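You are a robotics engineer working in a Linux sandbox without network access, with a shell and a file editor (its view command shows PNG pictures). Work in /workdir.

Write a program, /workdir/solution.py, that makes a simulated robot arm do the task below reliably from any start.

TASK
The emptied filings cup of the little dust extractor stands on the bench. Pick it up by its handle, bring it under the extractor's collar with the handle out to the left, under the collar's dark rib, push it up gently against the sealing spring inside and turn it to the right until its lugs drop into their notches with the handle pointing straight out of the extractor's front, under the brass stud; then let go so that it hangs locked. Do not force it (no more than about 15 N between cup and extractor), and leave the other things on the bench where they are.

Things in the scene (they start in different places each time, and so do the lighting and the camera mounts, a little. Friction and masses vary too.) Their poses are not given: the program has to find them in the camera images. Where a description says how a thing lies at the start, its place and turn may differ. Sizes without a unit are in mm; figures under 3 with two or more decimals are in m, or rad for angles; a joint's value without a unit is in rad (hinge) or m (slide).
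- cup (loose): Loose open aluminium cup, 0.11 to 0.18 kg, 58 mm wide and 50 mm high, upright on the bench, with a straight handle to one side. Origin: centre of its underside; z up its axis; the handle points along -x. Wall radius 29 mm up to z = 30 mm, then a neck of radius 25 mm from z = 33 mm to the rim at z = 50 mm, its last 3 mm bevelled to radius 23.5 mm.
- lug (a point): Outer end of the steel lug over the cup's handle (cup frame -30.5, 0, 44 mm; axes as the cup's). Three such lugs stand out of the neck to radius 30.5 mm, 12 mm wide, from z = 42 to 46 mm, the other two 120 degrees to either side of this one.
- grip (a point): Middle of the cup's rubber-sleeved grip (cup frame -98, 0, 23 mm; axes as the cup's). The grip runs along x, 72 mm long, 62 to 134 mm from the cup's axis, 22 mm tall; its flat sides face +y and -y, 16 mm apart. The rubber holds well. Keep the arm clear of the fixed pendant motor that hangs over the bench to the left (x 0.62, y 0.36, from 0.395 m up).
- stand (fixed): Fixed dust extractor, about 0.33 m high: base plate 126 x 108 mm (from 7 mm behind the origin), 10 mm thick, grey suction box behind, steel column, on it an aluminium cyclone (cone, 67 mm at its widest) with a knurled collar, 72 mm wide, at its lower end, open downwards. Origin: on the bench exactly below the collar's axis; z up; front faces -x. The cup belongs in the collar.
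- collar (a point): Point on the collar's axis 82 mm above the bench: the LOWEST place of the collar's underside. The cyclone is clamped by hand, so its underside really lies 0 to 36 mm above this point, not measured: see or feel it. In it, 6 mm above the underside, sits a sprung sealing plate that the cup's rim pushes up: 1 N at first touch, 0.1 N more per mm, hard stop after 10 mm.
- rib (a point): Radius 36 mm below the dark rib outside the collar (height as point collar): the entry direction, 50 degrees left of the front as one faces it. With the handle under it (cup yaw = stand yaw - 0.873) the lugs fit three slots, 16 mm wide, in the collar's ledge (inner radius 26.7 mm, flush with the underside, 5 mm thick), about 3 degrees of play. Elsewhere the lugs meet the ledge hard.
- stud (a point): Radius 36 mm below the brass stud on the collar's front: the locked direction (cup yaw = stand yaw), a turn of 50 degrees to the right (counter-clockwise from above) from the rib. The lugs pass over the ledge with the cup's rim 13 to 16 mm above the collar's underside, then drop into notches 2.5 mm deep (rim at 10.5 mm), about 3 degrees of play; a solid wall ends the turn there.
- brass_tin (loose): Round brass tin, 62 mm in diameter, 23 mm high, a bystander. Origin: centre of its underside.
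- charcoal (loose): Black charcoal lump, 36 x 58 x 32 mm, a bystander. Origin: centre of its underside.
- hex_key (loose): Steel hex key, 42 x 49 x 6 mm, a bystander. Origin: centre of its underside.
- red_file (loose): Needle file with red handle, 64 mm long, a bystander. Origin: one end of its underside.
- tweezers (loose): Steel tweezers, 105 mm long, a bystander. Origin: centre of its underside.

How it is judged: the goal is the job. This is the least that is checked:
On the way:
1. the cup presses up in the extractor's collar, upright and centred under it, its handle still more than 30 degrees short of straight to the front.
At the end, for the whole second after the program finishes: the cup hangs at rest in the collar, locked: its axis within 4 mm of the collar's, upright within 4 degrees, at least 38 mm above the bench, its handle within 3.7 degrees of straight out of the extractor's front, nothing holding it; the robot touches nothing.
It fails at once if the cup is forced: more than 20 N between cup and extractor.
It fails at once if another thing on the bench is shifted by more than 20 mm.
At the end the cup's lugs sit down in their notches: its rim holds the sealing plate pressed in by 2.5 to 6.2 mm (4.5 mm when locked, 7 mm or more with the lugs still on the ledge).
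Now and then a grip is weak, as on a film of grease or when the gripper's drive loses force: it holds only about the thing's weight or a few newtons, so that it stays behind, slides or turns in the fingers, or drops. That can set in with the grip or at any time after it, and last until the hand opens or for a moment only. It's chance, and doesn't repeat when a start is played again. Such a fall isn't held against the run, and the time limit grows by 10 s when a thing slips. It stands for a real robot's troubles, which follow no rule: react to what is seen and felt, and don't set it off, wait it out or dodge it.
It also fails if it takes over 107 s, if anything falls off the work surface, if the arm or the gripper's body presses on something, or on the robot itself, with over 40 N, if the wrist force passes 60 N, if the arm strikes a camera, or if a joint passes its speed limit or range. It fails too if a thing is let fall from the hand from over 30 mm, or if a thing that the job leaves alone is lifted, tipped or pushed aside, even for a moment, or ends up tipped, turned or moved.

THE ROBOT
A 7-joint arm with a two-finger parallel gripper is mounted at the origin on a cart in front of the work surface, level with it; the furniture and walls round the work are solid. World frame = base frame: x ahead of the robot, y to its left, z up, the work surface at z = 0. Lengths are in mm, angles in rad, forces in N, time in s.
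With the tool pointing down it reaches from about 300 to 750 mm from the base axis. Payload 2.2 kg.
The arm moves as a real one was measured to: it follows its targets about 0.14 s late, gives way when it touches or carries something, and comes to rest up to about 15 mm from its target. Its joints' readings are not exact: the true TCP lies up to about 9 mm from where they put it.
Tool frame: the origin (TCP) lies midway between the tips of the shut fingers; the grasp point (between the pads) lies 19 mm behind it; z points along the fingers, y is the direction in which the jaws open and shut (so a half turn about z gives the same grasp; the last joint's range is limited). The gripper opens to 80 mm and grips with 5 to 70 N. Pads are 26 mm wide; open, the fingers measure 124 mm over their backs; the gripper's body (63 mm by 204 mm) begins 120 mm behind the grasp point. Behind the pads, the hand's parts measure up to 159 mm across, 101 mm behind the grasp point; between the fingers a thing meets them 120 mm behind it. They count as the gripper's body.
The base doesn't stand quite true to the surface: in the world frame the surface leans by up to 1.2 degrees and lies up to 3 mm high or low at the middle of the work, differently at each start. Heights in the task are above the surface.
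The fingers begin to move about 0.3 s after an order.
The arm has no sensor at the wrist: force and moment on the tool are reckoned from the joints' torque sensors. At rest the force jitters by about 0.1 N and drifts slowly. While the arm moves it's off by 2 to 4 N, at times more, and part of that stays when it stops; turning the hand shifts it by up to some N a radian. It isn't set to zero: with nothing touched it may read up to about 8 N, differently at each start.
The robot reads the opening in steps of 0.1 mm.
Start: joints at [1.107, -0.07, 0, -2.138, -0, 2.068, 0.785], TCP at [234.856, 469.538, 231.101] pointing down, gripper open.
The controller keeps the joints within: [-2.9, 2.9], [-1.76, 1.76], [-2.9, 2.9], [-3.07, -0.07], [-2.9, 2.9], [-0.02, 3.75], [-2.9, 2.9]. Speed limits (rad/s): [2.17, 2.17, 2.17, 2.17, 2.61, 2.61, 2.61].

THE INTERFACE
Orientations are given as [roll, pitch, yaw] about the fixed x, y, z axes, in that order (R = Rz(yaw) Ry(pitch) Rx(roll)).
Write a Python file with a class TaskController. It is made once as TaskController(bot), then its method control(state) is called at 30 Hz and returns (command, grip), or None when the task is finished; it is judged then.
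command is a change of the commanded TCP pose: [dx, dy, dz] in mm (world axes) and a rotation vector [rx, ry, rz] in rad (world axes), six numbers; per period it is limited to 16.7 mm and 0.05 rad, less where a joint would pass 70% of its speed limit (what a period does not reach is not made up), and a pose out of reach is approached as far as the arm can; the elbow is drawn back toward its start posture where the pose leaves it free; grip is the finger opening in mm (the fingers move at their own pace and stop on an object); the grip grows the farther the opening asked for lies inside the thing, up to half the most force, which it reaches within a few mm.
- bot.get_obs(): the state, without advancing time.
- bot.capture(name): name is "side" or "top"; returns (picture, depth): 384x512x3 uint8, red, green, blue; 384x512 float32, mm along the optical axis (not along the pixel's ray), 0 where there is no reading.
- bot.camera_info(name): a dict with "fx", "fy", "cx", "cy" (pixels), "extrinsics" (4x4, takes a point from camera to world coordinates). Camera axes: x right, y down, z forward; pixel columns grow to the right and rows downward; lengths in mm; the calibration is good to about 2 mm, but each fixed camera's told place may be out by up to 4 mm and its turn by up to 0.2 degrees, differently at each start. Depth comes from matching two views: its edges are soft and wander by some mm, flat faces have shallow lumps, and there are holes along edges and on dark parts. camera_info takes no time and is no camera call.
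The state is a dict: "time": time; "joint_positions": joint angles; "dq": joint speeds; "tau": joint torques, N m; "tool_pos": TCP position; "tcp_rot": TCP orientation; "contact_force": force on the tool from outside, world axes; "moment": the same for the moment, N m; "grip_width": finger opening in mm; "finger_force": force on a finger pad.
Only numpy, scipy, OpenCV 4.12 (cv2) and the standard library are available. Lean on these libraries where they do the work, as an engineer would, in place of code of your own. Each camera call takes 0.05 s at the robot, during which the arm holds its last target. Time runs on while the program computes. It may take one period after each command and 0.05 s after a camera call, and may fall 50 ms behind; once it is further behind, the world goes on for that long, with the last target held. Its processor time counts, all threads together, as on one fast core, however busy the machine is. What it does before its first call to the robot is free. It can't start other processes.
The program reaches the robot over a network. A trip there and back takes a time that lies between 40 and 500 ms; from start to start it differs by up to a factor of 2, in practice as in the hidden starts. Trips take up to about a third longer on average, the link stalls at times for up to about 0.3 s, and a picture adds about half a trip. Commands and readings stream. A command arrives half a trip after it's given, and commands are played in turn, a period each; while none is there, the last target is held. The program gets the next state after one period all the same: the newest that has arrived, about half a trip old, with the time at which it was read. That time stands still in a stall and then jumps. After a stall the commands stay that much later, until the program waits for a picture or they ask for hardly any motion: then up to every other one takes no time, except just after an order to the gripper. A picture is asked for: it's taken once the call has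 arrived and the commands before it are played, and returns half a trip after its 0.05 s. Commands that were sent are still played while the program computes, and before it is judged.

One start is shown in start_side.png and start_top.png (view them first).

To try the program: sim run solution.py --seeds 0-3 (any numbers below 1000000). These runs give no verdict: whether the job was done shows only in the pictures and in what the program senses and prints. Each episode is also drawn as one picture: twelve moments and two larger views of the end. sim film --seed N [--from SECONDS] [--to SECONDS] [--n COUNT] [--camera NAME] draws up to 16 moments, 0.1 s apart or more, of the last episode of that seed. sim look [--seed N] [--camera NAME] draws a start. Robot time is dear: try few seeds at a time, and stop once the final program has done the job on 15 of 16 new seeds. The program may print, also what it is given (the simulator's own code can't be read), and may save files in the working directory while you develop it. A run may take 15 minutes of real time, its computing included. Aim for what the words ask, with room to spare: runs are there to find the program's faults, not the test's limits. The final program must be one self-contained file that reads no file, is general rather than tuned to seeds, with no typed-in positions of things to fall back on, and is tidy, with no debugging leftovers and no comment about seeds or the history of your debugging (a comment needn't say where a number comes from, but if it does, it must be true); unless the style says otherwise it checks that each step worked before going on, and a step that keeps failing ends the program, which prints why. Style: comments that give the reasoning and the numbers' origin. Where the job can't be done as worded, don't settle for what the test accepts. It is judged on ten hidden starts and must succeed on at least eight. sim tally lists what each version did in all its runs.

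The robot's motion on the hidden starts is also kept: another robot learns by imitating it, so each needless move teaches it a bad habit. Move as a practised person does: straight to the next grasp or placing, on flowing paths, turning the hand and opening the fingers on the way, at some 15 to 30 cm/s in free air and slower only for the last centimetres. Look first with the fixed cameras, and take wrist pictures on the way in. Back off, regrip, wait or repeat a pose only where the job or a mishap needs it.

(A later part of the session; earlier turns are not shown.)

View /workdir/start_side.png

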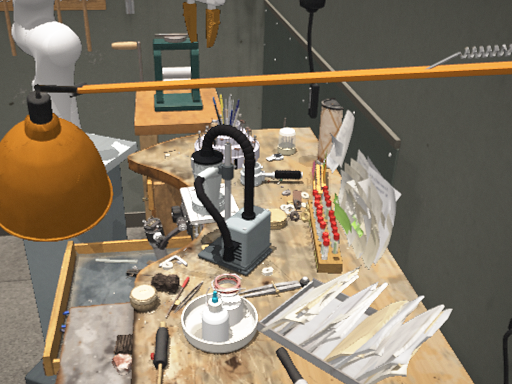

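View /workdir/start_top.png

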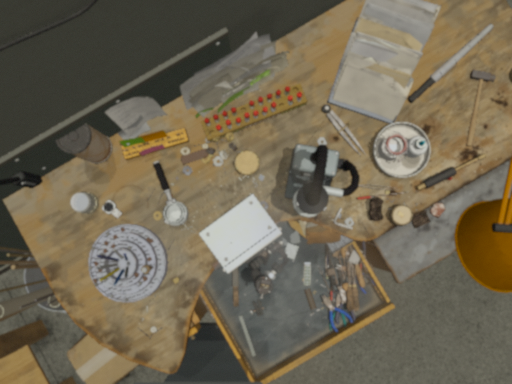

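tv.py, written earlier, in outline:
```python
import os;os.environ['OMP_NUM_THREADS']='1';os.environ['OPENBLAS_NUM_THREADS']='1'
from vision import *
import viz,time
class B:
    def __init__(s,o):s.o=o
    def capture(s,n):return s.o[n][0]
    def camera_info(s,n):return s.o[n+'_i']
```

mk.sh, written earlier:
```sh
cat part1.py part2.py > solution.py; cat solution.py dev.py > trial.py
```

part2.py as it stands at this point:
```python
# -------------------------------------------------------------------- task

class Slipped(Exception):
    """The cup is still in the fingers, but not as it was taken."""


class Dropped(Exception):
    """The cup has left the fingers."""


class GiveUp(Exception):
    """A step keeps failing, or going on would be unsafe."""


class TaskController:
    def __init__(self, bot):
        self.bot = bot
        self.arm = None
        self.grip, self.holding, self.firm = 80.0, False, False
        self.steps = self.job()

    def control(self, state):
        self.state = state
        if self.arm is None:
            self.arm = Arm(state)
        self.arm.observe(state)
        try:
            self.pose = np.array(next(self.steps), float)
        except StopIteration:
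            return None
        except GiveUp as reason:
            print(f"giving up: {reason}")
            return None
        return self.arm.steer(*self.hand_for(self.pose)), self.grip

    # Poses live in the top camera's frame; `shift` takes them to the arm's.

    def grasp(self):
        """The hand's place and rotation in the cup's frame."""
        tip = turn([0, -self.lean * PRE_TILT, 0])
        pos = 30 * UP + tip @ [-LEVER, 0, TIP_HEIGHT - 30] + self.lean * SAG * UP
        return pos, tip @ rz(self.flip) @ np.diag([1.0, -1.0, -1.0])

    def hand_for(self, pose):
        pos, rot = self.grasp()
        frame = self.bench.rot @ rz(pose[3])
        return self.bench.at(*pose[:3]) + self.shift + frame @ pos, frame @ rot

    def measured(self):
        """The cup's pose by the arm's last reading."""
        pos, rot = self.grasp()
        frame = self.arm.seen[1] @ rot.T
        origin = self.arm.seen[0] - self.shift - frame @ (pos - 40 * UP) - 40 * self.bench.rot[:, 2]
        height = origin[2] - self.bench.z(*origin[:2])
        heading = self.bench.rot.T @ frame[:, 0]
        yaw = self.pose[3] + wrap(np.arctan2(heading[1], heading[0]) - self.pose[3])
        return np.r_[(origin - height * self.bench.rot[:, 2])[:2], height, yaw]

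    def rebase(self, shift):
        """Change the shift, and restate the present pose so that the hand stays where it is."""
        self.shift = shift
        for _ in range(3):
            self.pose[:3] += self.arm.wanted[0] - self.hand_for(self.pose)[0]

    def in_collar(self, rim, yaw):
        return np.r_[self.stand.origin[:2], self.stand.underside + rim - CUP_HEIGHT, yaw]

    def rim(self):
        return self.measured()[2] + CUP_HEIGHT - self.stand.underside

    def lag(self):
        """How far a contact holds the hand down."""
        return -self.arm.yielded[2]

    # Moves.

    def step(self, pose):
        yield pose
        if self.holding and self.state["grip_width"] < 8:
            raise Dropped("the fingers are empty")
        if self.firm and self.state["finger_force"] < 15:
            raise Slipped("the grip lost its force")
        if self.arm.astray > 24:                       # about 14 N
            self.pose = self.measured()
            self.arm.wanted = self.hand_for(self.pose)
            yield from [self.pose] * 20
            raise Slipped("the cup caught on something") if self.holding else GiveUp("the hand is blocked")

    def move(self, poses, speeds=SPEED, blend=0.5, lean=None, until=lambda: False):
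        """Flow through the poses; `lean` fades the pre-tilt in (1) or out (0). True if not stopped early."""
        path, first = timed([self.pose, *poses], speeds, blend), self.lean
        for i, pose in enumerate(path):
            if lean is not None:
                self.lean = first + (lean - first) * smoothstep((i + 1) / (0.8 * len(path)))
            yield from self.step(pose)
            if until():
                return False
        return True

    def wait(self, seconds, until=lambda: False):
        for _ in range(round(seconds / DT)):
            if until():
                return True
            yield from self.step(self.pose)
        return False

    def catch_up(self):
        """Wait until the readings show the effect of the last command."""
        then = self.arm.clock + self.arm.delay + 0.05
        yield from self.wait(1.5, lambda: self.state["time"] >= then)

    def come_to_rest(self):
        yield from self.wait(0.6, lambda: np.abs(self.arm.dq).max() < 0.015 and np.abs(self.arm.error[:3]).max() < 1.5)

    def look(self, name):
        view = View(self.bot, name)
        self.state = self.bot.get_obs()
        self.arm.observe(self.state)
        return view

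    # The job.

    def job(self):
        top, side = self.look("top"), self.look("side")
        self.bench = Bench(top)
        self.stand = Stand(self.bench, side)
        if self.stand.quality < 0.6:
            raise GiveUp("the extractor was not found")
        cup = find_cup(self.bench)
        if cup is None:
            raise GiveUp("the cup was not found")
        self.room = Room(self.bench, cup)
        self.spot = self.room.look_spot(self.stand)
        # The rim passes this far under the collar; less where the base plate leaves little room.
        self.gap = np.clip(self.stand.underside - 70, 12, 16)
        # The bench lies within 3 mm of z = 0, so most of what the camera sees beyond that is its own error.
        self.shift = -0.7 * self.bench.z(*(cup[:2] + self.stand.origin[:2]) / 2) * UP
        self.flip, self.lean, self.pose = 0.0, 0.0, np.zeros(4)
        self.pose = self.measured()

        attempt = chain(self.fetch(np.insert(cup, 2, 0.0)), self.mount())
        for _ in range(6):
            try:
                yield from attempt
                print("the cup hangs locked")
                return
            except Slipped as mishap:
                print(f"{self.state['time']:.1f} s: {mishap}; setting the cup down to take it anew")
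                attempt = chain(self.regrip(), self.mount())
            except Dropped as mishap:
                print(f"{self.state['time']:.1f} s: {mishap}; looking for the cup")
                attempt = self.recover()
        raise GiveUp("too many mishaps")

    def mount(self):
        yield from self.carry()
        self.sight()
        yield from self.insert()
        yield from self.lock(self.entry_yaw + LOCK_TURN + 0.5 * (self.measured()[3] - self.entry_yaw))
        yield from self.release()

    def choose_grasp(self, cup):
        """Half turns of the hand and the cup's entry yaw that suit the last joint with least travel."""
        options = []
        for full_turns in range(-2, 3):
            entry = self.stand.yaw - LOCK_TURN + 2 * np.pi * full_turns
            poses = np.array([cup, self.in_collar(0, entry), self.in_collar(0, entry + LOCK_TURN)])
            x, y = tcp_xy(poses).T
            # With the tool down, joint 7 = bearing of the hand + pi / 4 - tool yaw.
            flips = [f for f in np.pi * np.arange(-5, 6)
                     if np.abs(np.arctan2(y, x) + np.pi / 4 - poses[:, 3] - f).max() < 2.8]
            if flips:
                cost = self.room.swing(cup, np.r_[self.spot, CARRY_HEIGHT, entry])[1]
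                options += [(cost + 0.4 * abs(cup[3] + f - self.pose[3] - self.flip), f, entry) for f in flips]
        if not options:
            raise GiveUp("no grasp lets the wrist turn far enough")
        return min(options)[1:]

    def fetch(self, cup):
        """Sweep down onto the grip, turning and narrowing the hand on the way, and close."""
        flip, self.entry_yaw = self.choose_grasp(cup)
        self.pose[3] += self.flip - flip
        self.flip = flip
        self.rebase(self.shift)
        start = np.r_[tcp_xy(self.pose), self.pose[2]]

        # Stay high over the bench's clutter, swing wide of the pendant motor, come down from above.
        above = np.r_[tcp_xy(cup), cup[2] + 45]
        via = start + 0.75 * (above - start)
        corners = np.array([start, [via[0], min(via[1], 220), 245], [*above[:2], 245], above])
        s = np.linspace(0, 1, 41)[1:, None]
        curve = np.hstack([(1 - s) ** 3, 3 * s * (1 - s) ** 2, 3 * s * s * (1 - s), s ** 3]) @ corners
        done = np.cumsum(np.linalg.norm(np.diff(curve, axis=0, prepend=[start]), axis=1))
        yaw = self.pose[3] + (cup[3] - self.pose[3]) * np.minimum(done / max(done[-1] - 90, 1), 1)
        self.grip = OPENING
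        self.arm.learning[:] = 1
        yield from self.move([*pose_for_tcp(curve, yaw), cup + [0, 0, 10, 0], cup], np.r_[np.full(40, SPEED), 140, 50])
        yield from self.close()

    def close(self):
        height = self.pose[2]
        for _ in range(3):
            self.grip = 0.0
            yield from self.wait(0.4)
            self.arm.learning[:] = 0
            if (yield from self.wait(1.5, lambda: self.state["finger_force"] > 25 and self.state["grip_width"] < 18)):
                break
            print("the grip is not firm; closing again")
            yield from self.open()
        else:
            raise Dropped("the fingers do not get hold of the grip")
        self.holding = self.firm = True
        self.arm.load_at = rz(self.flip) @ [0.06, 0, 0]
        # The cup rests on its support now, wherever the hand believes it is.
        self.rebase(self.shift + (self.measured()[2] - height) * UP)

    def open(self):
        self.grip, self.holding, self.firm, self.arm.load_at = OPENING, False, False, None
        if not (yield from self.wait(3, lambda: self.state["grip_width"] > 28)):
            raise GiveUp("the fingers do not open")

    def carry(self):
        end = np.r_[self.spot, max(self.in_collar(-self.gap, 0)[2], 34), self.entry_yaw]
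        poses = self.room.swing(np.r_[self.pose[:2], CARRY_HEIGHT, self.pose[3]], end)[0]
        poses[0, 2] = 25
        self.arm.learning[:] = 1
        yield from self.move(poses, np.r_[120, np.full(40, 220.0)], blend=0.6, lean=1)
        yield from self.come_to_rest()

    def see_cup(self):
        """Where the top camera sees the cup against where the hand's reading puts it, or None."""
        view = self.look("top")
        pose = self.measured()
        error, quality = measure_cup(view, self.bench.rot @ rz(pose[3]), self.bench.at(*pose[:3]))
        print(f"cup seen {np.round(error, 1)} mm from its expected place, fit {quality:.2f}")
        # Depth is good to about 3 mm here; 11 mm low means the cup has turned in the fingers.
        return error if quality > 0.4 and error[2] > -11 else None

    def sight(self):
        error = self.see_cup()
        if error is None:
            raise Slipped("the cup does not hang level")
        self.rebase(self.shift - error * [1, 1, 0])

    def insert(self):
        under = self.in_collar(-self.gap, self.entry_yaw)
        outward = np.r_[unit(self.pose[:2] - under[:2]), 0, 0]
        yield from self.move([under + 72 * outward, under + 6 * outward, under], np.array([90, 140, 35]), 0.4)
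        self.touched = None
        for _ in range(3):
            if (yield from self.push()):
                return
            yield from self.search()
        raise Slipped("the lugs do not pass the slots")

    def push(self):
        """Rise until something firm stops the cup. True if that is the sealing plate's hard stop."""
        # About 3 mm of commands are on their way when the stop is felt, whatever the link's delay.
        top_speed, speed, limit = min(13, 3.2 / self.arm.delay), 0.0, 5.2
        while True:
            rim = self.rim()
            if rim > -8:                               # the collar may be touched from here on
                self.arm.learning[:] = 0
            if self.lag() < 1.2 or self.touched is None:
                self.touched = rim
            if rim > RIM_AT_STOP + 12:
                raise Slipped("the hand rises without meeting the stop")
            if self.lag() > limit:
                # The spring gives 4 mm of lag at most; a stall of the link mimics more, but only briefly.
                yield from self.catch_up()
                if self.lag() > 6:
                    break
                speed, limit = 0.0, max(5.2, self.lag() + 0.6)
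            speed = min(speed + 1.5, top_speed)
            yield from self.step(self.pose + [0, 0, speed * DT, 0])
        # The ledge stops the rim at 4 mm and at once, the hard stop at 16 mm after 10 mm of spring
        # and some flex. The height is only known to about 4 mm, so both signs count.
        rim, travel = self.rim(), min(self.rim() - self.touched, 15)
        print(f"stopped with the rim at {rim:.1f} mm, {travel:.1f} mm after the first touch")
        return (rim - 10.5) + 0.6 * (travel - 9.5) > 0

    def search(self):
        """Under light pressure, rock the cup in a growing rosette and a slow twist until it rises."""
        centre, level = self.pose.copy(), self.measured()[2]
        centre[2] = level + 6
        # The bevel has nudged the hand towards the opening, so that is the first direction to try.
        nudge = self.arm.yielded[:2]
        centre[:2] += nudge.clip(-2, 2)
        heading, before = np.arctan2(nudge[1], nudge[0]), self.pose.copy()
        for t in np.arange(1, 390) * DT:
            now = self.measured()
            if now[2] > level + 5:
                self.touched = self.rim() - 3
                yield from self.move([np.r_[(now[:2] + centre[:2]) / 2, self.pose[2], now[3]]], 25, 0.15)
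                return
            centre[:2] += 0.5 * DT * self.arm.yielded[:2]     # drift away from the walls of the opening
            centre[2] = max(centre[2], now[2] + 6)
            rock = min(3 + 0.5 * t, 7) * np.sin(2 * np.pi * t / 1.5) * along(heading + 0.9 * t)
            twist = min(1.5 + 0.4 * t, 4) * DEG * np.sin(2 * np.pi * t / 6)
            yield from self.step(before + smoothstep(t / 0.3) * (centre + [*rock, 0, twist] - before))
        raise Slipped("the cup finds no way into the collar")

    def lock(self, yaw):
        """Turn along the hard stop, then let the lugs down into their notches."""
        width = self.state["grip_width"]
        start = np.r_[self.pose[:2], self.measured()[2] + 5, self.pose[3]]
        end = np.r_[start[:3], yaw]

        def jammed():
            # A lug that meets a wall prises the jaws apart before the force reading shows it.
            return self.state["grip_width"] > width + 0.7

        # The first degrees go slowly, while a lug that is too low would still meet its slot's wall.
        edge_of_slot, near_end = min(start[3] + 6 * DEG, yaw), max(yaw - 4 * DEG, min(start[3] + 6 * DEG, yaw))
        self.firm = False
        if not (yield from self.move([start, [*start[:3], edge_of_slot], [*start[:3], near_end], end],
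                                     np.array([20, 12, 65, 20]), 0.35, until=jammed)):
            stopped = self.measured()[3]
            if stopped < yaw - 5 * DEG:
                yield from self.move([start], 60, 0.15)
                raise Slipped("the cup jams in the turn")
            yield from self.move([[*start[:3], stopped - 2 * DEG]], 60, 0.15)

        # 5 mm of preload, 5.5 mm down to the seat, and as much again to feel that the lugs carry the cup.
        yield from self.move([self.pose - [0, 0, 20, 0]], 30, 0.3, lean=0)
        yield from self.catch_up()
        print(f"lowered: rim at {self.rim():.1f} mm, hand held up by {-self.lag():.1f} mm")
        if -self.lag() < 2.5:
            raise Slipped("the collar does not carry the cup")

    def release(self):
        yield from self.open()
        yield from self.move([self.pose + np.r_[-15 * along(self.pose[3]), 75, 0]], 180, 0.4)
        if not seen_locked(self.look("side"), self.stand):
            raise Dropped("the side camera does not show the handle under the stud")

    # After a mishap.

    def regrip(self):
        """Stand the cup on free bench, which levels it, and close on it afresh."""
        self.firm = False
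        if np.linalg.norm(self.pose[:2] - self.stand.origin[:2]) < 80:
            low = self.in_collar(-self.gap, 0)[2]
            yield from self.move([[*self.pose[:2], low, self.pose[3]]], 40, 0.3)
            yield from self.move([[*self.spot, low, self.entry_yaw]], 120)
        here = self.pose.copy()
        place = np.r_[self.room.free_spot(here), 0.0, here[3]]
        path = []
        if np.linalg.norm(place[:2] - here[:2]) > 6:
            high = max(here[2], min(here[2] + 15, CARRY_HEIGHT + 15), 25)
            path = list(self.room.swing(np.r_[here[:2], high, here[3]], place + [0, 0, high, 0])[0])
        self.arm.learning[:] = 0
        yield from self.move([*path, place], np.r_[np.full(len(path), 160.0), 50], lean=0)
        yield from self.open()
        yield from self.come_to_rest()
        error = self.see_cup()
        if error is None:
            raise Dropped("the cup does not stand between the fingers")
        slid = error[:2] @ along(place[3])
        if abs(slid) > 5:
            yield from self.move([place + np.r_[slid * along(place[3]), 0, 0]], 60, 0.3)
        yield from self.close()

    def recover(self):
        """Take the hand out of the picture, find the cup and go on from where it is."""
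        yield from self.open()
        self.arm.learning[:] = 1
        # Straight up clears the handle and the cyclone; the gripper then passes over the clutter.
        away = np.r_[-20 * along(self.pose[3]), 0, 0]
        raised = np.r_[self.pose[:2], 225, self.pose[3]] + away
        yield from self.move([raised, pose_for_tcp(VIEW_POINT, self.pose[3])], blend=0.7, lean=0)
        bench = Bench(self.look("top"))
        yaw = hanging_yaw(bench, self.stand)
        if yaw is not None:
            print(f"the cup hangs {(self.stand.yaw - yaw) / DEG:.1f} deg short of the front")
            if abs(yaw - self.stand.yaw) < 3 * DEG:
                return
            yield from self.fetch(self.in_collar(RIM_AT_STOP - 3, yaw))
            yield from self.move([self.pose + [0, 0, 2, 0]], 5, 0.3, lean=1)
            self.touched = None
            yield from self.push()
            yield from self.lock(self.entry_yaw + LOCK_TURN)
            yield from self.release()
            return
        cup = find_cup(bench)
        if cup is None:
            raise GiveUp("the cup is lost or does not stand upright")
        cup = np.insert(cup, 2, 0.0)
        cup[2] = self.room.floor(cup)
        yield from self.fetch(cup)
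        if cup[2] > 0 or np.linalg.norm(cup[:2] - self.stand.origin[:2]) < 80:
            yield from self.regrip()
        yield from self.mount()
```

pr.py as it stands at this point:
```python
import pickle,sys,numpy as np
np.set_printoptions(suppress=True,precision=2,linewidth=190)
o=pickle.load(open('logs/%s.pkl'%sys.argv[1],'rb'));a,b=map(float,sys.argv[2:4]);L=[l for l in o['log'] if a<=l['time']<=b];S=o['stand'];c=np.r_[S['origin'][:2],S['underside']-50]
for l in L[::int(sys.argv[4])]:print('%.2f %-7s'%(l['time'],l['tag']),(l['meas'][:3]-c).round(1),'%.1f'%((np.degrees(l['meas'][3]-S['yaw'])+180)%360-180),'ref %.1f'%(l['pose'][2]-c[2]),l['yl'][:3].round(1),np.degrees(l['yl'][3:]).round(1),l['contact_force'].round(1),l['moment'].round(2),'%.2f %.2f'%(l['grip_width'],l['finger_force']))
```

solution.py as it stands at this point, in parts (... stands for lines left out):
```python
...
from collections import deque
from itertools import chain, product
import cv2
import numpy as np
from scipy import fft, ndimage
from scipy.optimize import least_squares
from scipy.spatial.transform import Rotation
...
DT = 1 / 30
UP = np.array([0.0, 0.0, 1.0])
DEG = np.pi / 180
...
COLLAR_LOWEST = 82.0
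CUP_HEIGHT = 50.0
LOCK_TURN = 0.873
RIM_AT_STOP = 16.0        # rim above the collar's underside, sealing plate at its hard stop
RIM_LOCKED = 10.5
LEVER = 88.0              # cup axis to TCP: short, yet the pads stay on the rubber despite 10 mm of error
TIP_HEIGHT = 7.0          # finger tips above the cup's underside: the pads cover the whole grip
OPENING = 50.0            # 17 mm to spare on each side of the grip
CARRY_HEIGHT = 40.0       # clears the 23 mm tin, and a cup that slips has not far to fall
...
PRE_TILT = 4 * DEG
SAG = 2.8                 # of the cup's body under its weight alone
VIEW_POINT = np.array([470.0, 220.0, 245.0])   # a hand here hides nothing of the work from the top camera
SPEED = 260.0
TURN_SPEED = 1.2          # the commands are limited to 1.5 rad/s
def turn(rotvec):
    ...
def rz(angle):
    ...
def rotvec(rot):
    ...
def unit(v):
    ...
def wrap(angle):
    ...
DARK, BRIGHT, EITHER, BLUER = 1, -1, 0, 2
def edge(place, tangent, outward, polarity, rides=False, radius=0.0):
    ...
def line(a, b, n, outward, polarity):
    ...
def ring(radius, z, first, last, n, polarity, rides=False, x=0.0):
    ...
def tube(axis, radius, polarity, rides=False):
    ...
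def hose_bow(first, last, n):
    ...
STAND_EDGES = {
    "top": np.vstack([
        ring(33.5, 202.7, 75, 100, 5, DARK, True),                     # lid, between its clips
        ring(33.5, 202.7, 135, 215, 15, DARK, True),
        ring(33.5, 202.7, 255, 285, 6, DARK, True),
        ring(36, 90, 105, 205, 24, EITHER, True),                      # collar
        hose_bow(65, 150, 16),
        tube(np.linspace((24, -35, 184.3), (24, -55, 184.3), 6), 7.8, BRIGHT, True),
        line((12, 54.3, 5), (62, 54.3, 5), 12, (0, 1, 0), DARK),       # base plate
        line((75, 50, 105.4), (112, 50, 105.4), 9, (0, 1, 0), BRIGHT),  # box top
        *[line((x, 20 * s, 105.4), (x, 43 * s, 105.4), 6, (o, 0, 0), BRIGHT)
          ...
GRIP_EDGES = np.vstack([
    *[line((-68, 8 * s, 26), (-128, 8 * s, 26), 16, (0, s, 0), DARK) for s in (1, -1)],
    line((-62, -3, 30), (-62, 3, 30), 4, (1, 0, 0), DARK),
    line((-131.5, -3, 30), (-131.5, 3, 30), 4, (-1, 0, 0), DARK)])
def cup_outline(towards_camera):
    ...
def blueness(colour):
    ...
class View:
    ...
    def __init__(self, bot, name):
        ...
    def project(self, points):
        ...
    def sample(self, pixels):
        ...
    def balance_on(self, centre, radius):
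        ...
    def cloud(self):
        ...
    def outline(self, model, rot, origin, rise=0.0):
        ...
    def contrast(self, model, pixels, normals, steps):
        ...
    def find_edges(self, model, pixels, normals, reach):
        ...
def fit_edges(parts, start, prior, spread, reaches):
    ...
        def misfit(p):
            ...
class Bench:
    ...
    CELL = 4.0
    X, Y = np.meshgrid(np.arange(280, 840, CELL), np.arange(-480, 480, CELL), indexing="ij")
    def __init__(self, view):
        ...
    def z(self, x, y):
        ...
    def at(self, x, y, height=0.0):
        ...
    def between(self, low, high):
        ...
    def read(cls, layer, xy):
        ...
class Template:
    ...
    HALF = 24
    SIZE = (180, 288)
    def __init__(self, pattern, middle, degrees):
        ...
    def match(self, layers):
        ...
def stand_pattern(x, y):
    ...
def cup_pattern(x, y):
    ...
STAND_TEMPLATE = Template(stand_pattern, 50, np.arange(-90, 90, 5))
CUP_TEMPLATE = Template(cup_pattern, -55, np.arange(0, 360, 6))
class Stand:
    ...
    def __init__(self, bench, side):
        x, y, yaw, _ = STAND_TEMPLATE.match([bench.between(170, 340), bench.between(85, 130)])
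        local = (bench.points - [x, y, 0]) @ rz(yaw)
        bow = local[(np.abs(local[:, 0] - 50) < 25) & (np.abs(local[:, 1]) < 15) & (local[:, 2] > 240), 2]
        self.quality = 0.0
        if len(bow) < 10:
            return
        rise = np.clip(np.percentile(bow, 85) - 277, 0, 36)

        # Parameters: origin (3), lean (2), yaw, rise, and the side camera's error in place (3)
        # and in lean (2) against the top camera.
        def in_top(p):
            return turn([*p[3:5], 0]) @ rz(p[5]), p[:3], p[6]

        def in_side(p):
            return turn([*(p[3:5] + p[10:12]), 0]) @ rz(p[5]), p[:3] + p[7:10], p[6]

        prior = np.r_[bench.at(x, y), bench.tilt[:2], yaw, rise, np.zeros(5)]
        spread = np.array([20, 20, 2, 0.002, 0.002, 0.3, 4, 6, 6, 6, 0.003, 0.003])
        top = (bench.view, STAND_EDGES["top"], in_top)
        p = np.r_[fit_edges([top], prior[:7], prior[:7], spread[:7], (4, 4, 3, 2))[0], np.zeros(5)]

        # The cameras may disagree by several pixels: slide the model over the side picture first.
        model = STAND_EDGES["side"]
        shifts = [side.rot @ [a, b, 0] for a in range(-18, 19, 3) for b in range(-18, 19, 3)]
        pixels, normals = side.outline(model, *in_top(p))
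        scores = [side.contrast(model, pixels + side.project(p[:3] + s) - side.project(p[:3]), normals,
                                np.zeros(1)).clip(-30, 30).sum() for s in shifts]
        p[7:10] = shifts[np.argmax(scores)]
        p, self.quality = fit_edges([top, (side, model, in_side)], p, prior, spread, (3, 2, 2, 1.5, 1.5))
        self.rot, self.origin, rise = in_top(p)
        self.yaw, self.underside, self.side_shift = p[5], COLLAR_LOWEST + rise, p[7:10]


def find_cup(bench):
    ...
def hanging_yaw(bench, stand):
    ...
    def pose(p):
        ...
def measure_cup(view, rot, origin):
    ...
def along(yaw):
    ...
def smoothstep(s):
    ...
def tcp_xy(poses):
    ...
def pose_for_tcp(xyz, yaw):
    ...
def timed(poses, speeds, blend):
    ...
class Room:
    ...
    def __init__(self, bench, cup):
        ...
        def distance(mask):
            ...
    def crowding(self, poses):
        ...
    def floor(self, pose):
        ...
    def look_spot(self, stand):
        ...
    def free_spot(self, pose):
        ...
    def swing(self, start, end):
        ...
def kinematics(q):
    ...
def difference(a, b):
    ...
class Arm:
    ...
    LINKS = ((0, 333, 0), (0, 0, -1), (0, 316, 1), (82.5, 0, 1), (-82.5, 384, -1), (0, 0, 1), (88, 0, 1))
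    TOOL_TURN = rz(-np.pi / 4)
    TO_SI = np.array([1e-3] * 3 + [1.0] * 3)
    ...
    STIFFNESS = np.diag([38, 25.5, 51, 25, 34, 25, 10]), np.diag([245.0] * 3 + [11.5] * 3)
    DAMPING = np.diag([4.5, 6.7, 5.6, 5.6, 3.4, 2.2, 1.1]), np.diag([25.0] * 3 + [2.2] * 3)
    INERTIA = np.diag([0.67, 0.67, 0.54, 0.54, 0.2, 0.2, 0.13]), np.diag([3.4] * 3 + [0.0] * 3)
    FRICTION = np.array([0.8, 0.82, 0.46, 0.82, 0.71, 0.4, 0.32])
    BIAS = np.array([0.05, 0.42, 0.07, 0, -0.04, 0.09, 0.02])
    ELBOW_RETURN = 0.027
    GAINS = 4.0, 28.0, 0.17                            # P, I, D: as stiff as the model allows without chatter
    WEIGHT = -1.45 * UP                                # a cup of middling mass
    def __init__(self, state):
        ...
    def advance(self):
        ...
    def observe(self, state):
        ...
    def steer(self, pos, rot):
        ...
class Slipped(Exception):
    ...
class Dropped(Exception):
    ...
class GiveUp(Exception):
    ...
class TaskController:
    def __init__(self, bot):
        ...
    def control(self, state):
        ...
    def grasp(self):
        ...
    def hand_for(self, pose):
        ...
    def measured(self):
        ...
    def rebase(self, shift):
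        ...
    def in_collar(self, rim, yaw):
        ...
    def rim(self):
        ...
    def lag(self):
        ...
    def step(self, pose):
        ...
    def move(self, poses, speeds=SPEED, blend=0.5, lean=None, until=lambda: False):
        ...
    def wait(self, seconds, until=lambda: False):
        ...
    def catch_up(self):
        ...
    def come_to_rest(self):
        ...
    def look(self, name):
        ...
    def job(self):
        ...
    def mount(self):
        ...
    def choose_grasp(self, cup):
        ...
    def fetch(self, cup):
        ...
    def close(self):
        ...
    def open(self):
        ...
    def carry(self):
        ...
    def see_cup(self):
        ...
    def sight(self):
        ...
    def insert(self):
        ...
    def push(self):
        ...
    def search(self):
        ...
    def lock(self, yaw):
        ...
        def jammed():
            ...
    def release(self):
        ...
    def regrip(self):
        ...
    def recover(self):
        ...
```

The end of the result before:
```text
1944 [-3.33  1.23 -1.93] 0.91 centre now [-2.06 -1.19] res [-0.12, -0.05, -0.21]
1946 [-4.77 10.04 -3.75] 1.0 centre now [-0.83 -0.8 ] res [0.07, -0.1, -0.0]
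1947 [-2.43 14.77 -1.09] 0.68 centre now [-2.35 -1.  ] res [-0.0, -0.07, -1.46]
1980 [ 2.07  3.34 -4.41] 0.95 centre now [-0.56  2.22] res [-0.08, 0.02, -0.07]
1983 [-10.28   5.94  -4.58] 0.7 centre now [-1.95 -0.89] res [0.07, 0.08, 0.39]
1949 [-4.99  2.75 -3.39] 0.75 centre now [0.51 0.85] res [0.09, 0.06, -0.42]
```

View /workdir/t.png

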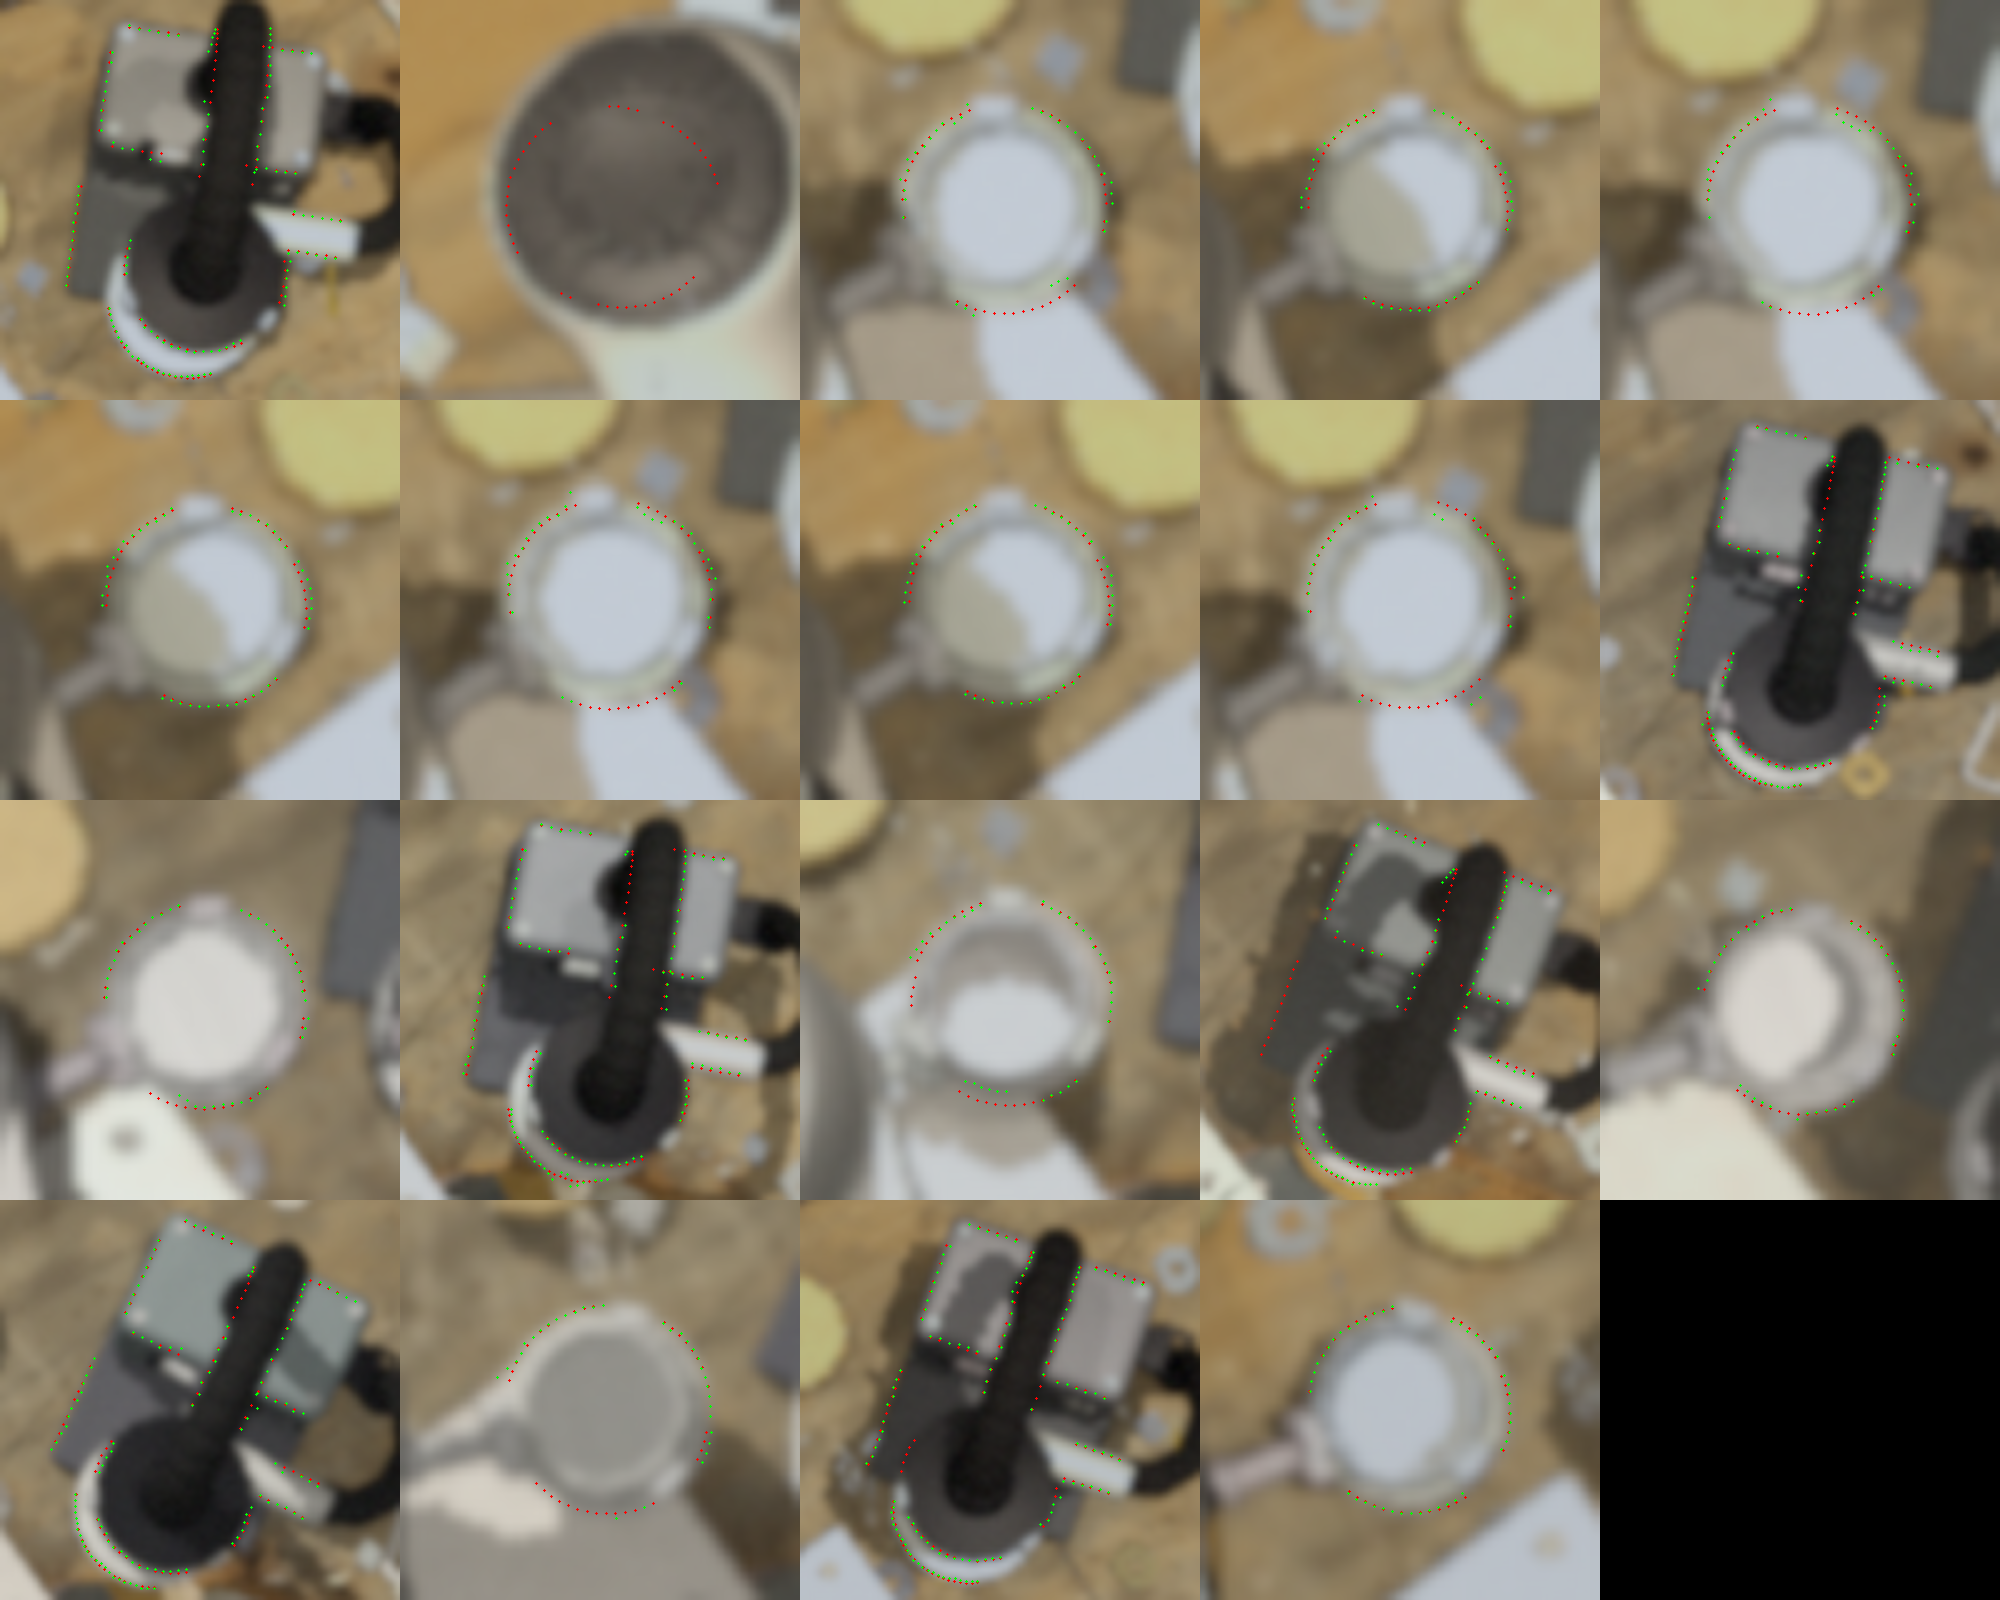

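```bash
cd /workdir; python3 - <<'E'
s=open('part2.py').read()
a=s.index("    def search(self)");b=s.index("    def lock(self")
s=s[:a]+'''    def search(self):
        """Under light pressure, slide the cup in a widening circle and twist it slowly until it rises."""
        level, before = self.measured()[2], self.pose.copy()
        centre = np.r_[before[:2], level + 4.5, before[3]]
        for t in np.arange(1, 360) * DT:
            now = self.measured()
            if now[2] > level + 2.2:
                yield from self.move([np.r_[now[:2], self.pose[2], now[3]]], 30, 0.15)
                return
            # Friction takes some 3 mm off the radius. The twist stays under 4 deg/s, so that it stops
            # within the slots' play.
            circle = min(4.5 + 0.8 * t, 10) * along(2 * np.pi * t / 2.2)
            twist = min(1 + 0.5 * t, 4) * DEG * np.sin(2 * np.pi * t / 7)
            yield from self.step(before + smoothstep(t / 0.5) * (centre + [*circle, 0, twist] - before))
        raise Slipped("the cup finds no way into the collar")

'''+s[b:]
s=s.replace('''        self.touched = None
        for _ in range(3):
            if (yield from self.push()):
                return
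            yield from self.search()
        raise Slipped("the lugs do not pass the slots")
''','''        searches = 0
        while not (yield from self.push()):
            if searches == 3:
                raise Slipped("the lugs do not pass the slots")
            searches += 1
            yield from self.search()
''').replace("            self.touched = None\n","").replace('''            if self.lag() < 1.2 or self.touched is None:
                self.touched = rim
''','''            if self.lag() < 1.2:
                touched = rim
''').replace("self.rim() - self.touched","self.rim() - touched").replace("0.0, 5.2\n        while True","0.0, 5.2\n        touched = self.rim()\n        while True")
s=s.replace('''        return error if quality > 0.4 and error[2] > -11 else None
''','''        return error if quality > 0.4 and error[2] > -11 else None
''')
s=s.replace('''        error = self.see_cup()
        if error is None:
            raise Dropped("the cup does not stand between the fingers")
        slid = error[:2] @ along(place[3])
''','''        # The arm may hide the cup; then the fingers will tell whether its grip is still between them.
        error = self.see_cup()
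        slid = 0.0 if error is None else error[:2] @ along(place[3])
''')
s=s.replace("np.r_[self.stand.origin[:2], self.stand.underside + rim","np.r_[self.stand.axis, self.stand.underside + rim").replace("self.stand.origin[:2]","self.stand.axis")
open('part2.py','w').write(s)
s=open('part1.py').read()
s=s.replace("COLLAR_LOWEST + rise, p[7:10]\n","COLLAR_LOWEST + rise, p[7:10]\n        # Where the opening was found by touch, on average, against the fitted model.\n        self.axis = (self.origin + self.rot @ [-1.5, -0.9, 0])[:2]\n")
open('part1.py','w').write(s)
E
sh mk.sh; cat calib.py >> trial.py; sim run trial.py --seeds 8,12-18 | grep -v drawn
cat > sp4.py <<'E'
import pickle,sys
from tv import over
from solution import *
T=[]
for f in sys.argv[1:]:
    o=pickle.load(open('logs/%s.pkl'%f,'rb'));S=o['stand'];v=View.__new__(View);v.__dict__.update(o['pics'][-1][1])
    if v.name!='side':continue
    m=np.vstack([tube(np.linspace((-68,0,23),(-128,0,23),12),11,DARK),line((-131.5,0,18),(-131.5,0,28),3,(-1,0,0),DARK)])
    T.append(over(v,m,(S['rot'],S['origin']+S['side_shift']+S['rot'][:,2]*(S['underside']-39.5)),28,7))
while len(T)%5:T.append(T[0]*0)
cv2.imwrite('t.png',np.vstack([np.hstack(T[i:i+5]) for i in range(0,len(T),5)]))
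E
python3 sp4.py $(ls -t logs | head -14 | sed 's/.pkl//')
```

View /workdir/t.png

```text
seed 8: ran (29.93 s, 0.49 s of it while the program computed)
  peaks (forces smoothed over 0.04 s; joint_speed as a share of its limit): {'wrist_N': 8.78, 'joint_speed': 0.48}
  printed:
    cup at (609, 136), yaw 75 deg, match 0.82, fit 0.99
    cup seen [-4.8  3.4 -4.2] mm from its expected place, fit 0.75
    stopped with the rim at 2.4 mm, 4.7 mm after the first touch
    stopped with the rim at 17.2 mm, 11.7 mm after the first touch
    CENTRE [-3.38 -2.27] r 0.51 cmd [-2.7 -2.7] spot [-21.  85.] yaw 1.6 stand [ 630. -230.    0.] -10
    lowered: rim at 8.7 mm, hand held up by 5.8 mm
    the cup hangs locked
    logs/2133.pkl cpu [0.0007 0.0041 0.6857] delay 0.2
seed 12: ran (27.2 s, 0.55 s of it while the program computed)
  peaks (forces smoothed over 0.04 s; joint_speed as a share of its limit): {'wrist_N': 6.86, 'joint_speed': 0.42}
  printed:
    cup at (581, 19), yaw 247 deg, match 0.80, fit 1.00
    cup seen [ 3.9  2.2 -4.3] mm from its expected place, fit 0.82
    stopped with the rim at 5.2 mm, 5.2 mm after the first touch
    stopped with the rim at 18.3 mm, 11.0 mm after the first touch
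    CENTRE [1.54 0.86] r 1.81 cmd [2.6 1.3] spot [-7. 89.] yaw 1.6 stand [ 624. -246.   -1.] -22
    lowered: rim at 8.6 mm, hand held up by 5.1 mm
    the cup hangs locked
    logs/2135.pkl cpu [0.0009 0.004  1.0468] delay 0.133
seed 13: ran (28.58 s, 0.38 s of it while the program computed)
  peaks (forces smoothed over 0.04 s; joint_speed as a share of its limit): {'wrist_N': 7.81, 'joint_speed': 0.49}
  printed:
    cup at (659, 193), yaw 97 deg, match 0.72, fit 1.00
    cup seen [-1.6 12.1 -2.4] mm from its expected place, fit 1.00
    stopped with the rim at 3.2 mm, 3.2 mm after the first touch
    stopped with the rim at 16.8 mm, 10.8 mm after the first touch
    CENTRE [-1.47 -0.76] r 1.35 cmd [-1.5 -0.3] spot [-4. 87.] yaw -0.3 stand [ 642. -202.   -0.] -21
    lowered: rim at 9.1 mm, hand held up by 6.3 mm
    the cup hangs locked
    logs/2132.pkl cpu [0.0008 0.0047 1.1372] delay 0.158
seed 14: ran (33.92 s, 0.61 s of it while the program computed)
  peaks (forces smoothed over 0.04 s; joint_speed as a share of its limit): {'wrist_N': 7.79, 'joint_speed': 0.49}
  printed:
    cup at (613, 130), yaw 120 deg, match 0.85, fit 0.89
    cup seen [ 5.4 22.3 -9.6] mm from its expected place, fit 0.39
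    9.8 s: the cup does not hang level; setting the cup down to take it anew
    cup seen [-9.  21.6 -3.8] mm from its expected place, fit 0.98
    cup seen [ 3.5  1.  -8.7] mm from its expected place, fit 1.00
    stopped with the rim at 18.8 mm, 15.0 mm after the first touch
    CENTRE [-1.61  0.84] r 1.23 cmd [-1.6 -0.7] spot [37. 86.] yaw -0.1 stand [ 596. -242.   -4.] -8
    lowered: rim at 9.9 mm, hand held up by 4.9 mm
    the cup hangs locked
    logs/2131.pkl cpu [0.0008 0.01   1.0277] delay 0.158
seed 15: ran (27.45 s, 0.36 s of it while the program computed)
  peaks (forces smoothed over 0.04 s; joint_speed as a share of its limit): {'wrist_N': 7.31, 'joint_speed': 0.54}
  printed:
    cup at (565, 64), yaw 204 deg, match 0.80, fit 1.00
    5.2 s: the grip lost its force; setting the cup down to take it anew
    cup seen [-3.7  6.7  3.7] mm from its expected place, fit 0.73
    cup seen [-3.   8.3 -5.9] mm from its expected place, fit 0.98
    stopped with the rim at 19.6 mm, 14.1 mm after the first touch
    CENTRE [-2.59  0.94] r 1.39 cmd [-1.7 -0.2] spot [62. 76.] yaw -0.2 stand [ 576. -239.   -1.] -25
    lowered: rim at 10.7 mm, hand held up by 5.6 mm
    the cup hangs locked
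    logs/2164.pkl cpu [0.0009 0.0059 0.5589] delay 0.125
seed 16: ran (24.47 s, 0.35 s of it while the program computed)
  peaks (forces smoothed over 0.04 s; joint_speed as a share of its limit): {'wrist_N': 8.19, 'joint_speed': 0.42}
  printed:
    cup at (602, 25), yaw 256 deg, match 0.83, fit 0.96
    cup seen [-1.4  1.1 -4.4] mm from its expected place, fit 0.86
    stopped with the rim at 17.2 mm, 14.4 mm after the first touch
    CENTRE [-1.75  0.79] r 1.23 cmd [-1.7 -0.4] spot [41. 76.] yaw -0.1 stand [ 590. -232.    2.] -19
    lowered: rim at 9.2 mm, hand held up by 5.7 mm
    the cup hangs locked
    logs/2167.pkl cpu [0.0008 0.0046 0.5121] delay 0.233
seed 17: ran (27.96 s, 0.31 s of it while the program computed)
  peaks (forces smoothed over 0.04 s; joint_speed as a share of its limit): {'wrist_N': 7.75, 'joint_speed': 0.54}
  printed:
    cup at (598, 86), yaw 122 deg, match 0.82, fit 0.98
    cup seen [-8.2 15.5 -3.2] mm from its expected place, fit 1.00
    stopped with the rim at 30.0 mm, 15.0 mm after the first touch
    CENTRE [-3.13  1.01] r 1.9 cmd [-1.7 -0.4] spot [22. 82.] yaw -0.2 stand [ 620. -263.   -1.] -18
    lowered: rim at 22.2 mm, hand held up by 7.1 mm
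    the cup hangs locked
    logs/2170.pkl cpu [0.001  0.0043 0.3767] delay 0.158
seed 18: ran (26.08 s, 0.34 s of it while the program computed)
  peaks (forces smoothed over 0.04 s; joint_speed as a share of its limit): {'wrist_N': 7.55, 'joint_speed': 0.46}
  printed:
    cup at (607, 100), yaw 43 deg, match 0.88, fit 0.87
    cup seen [-2.6 13.6 -4.3] mm from its expected place, fit 0.95
    stopped with the rim at 17.7 mm, 13.7 mm after the first touch
    CENTRE [-2.27 -1.09] r 1.59 cmd [-1.7 -0.2] spot [50. 87.] yaw -0.2 stand [ 588. -258.   -7.] -24
    lowered: rim at 10.2 mm, hand held up by 5.7 mm
    the cup hangs locked
    logs/2188.pkl cpu [0.0008 0.0035 0.4218] delay 0.167
8 run
```

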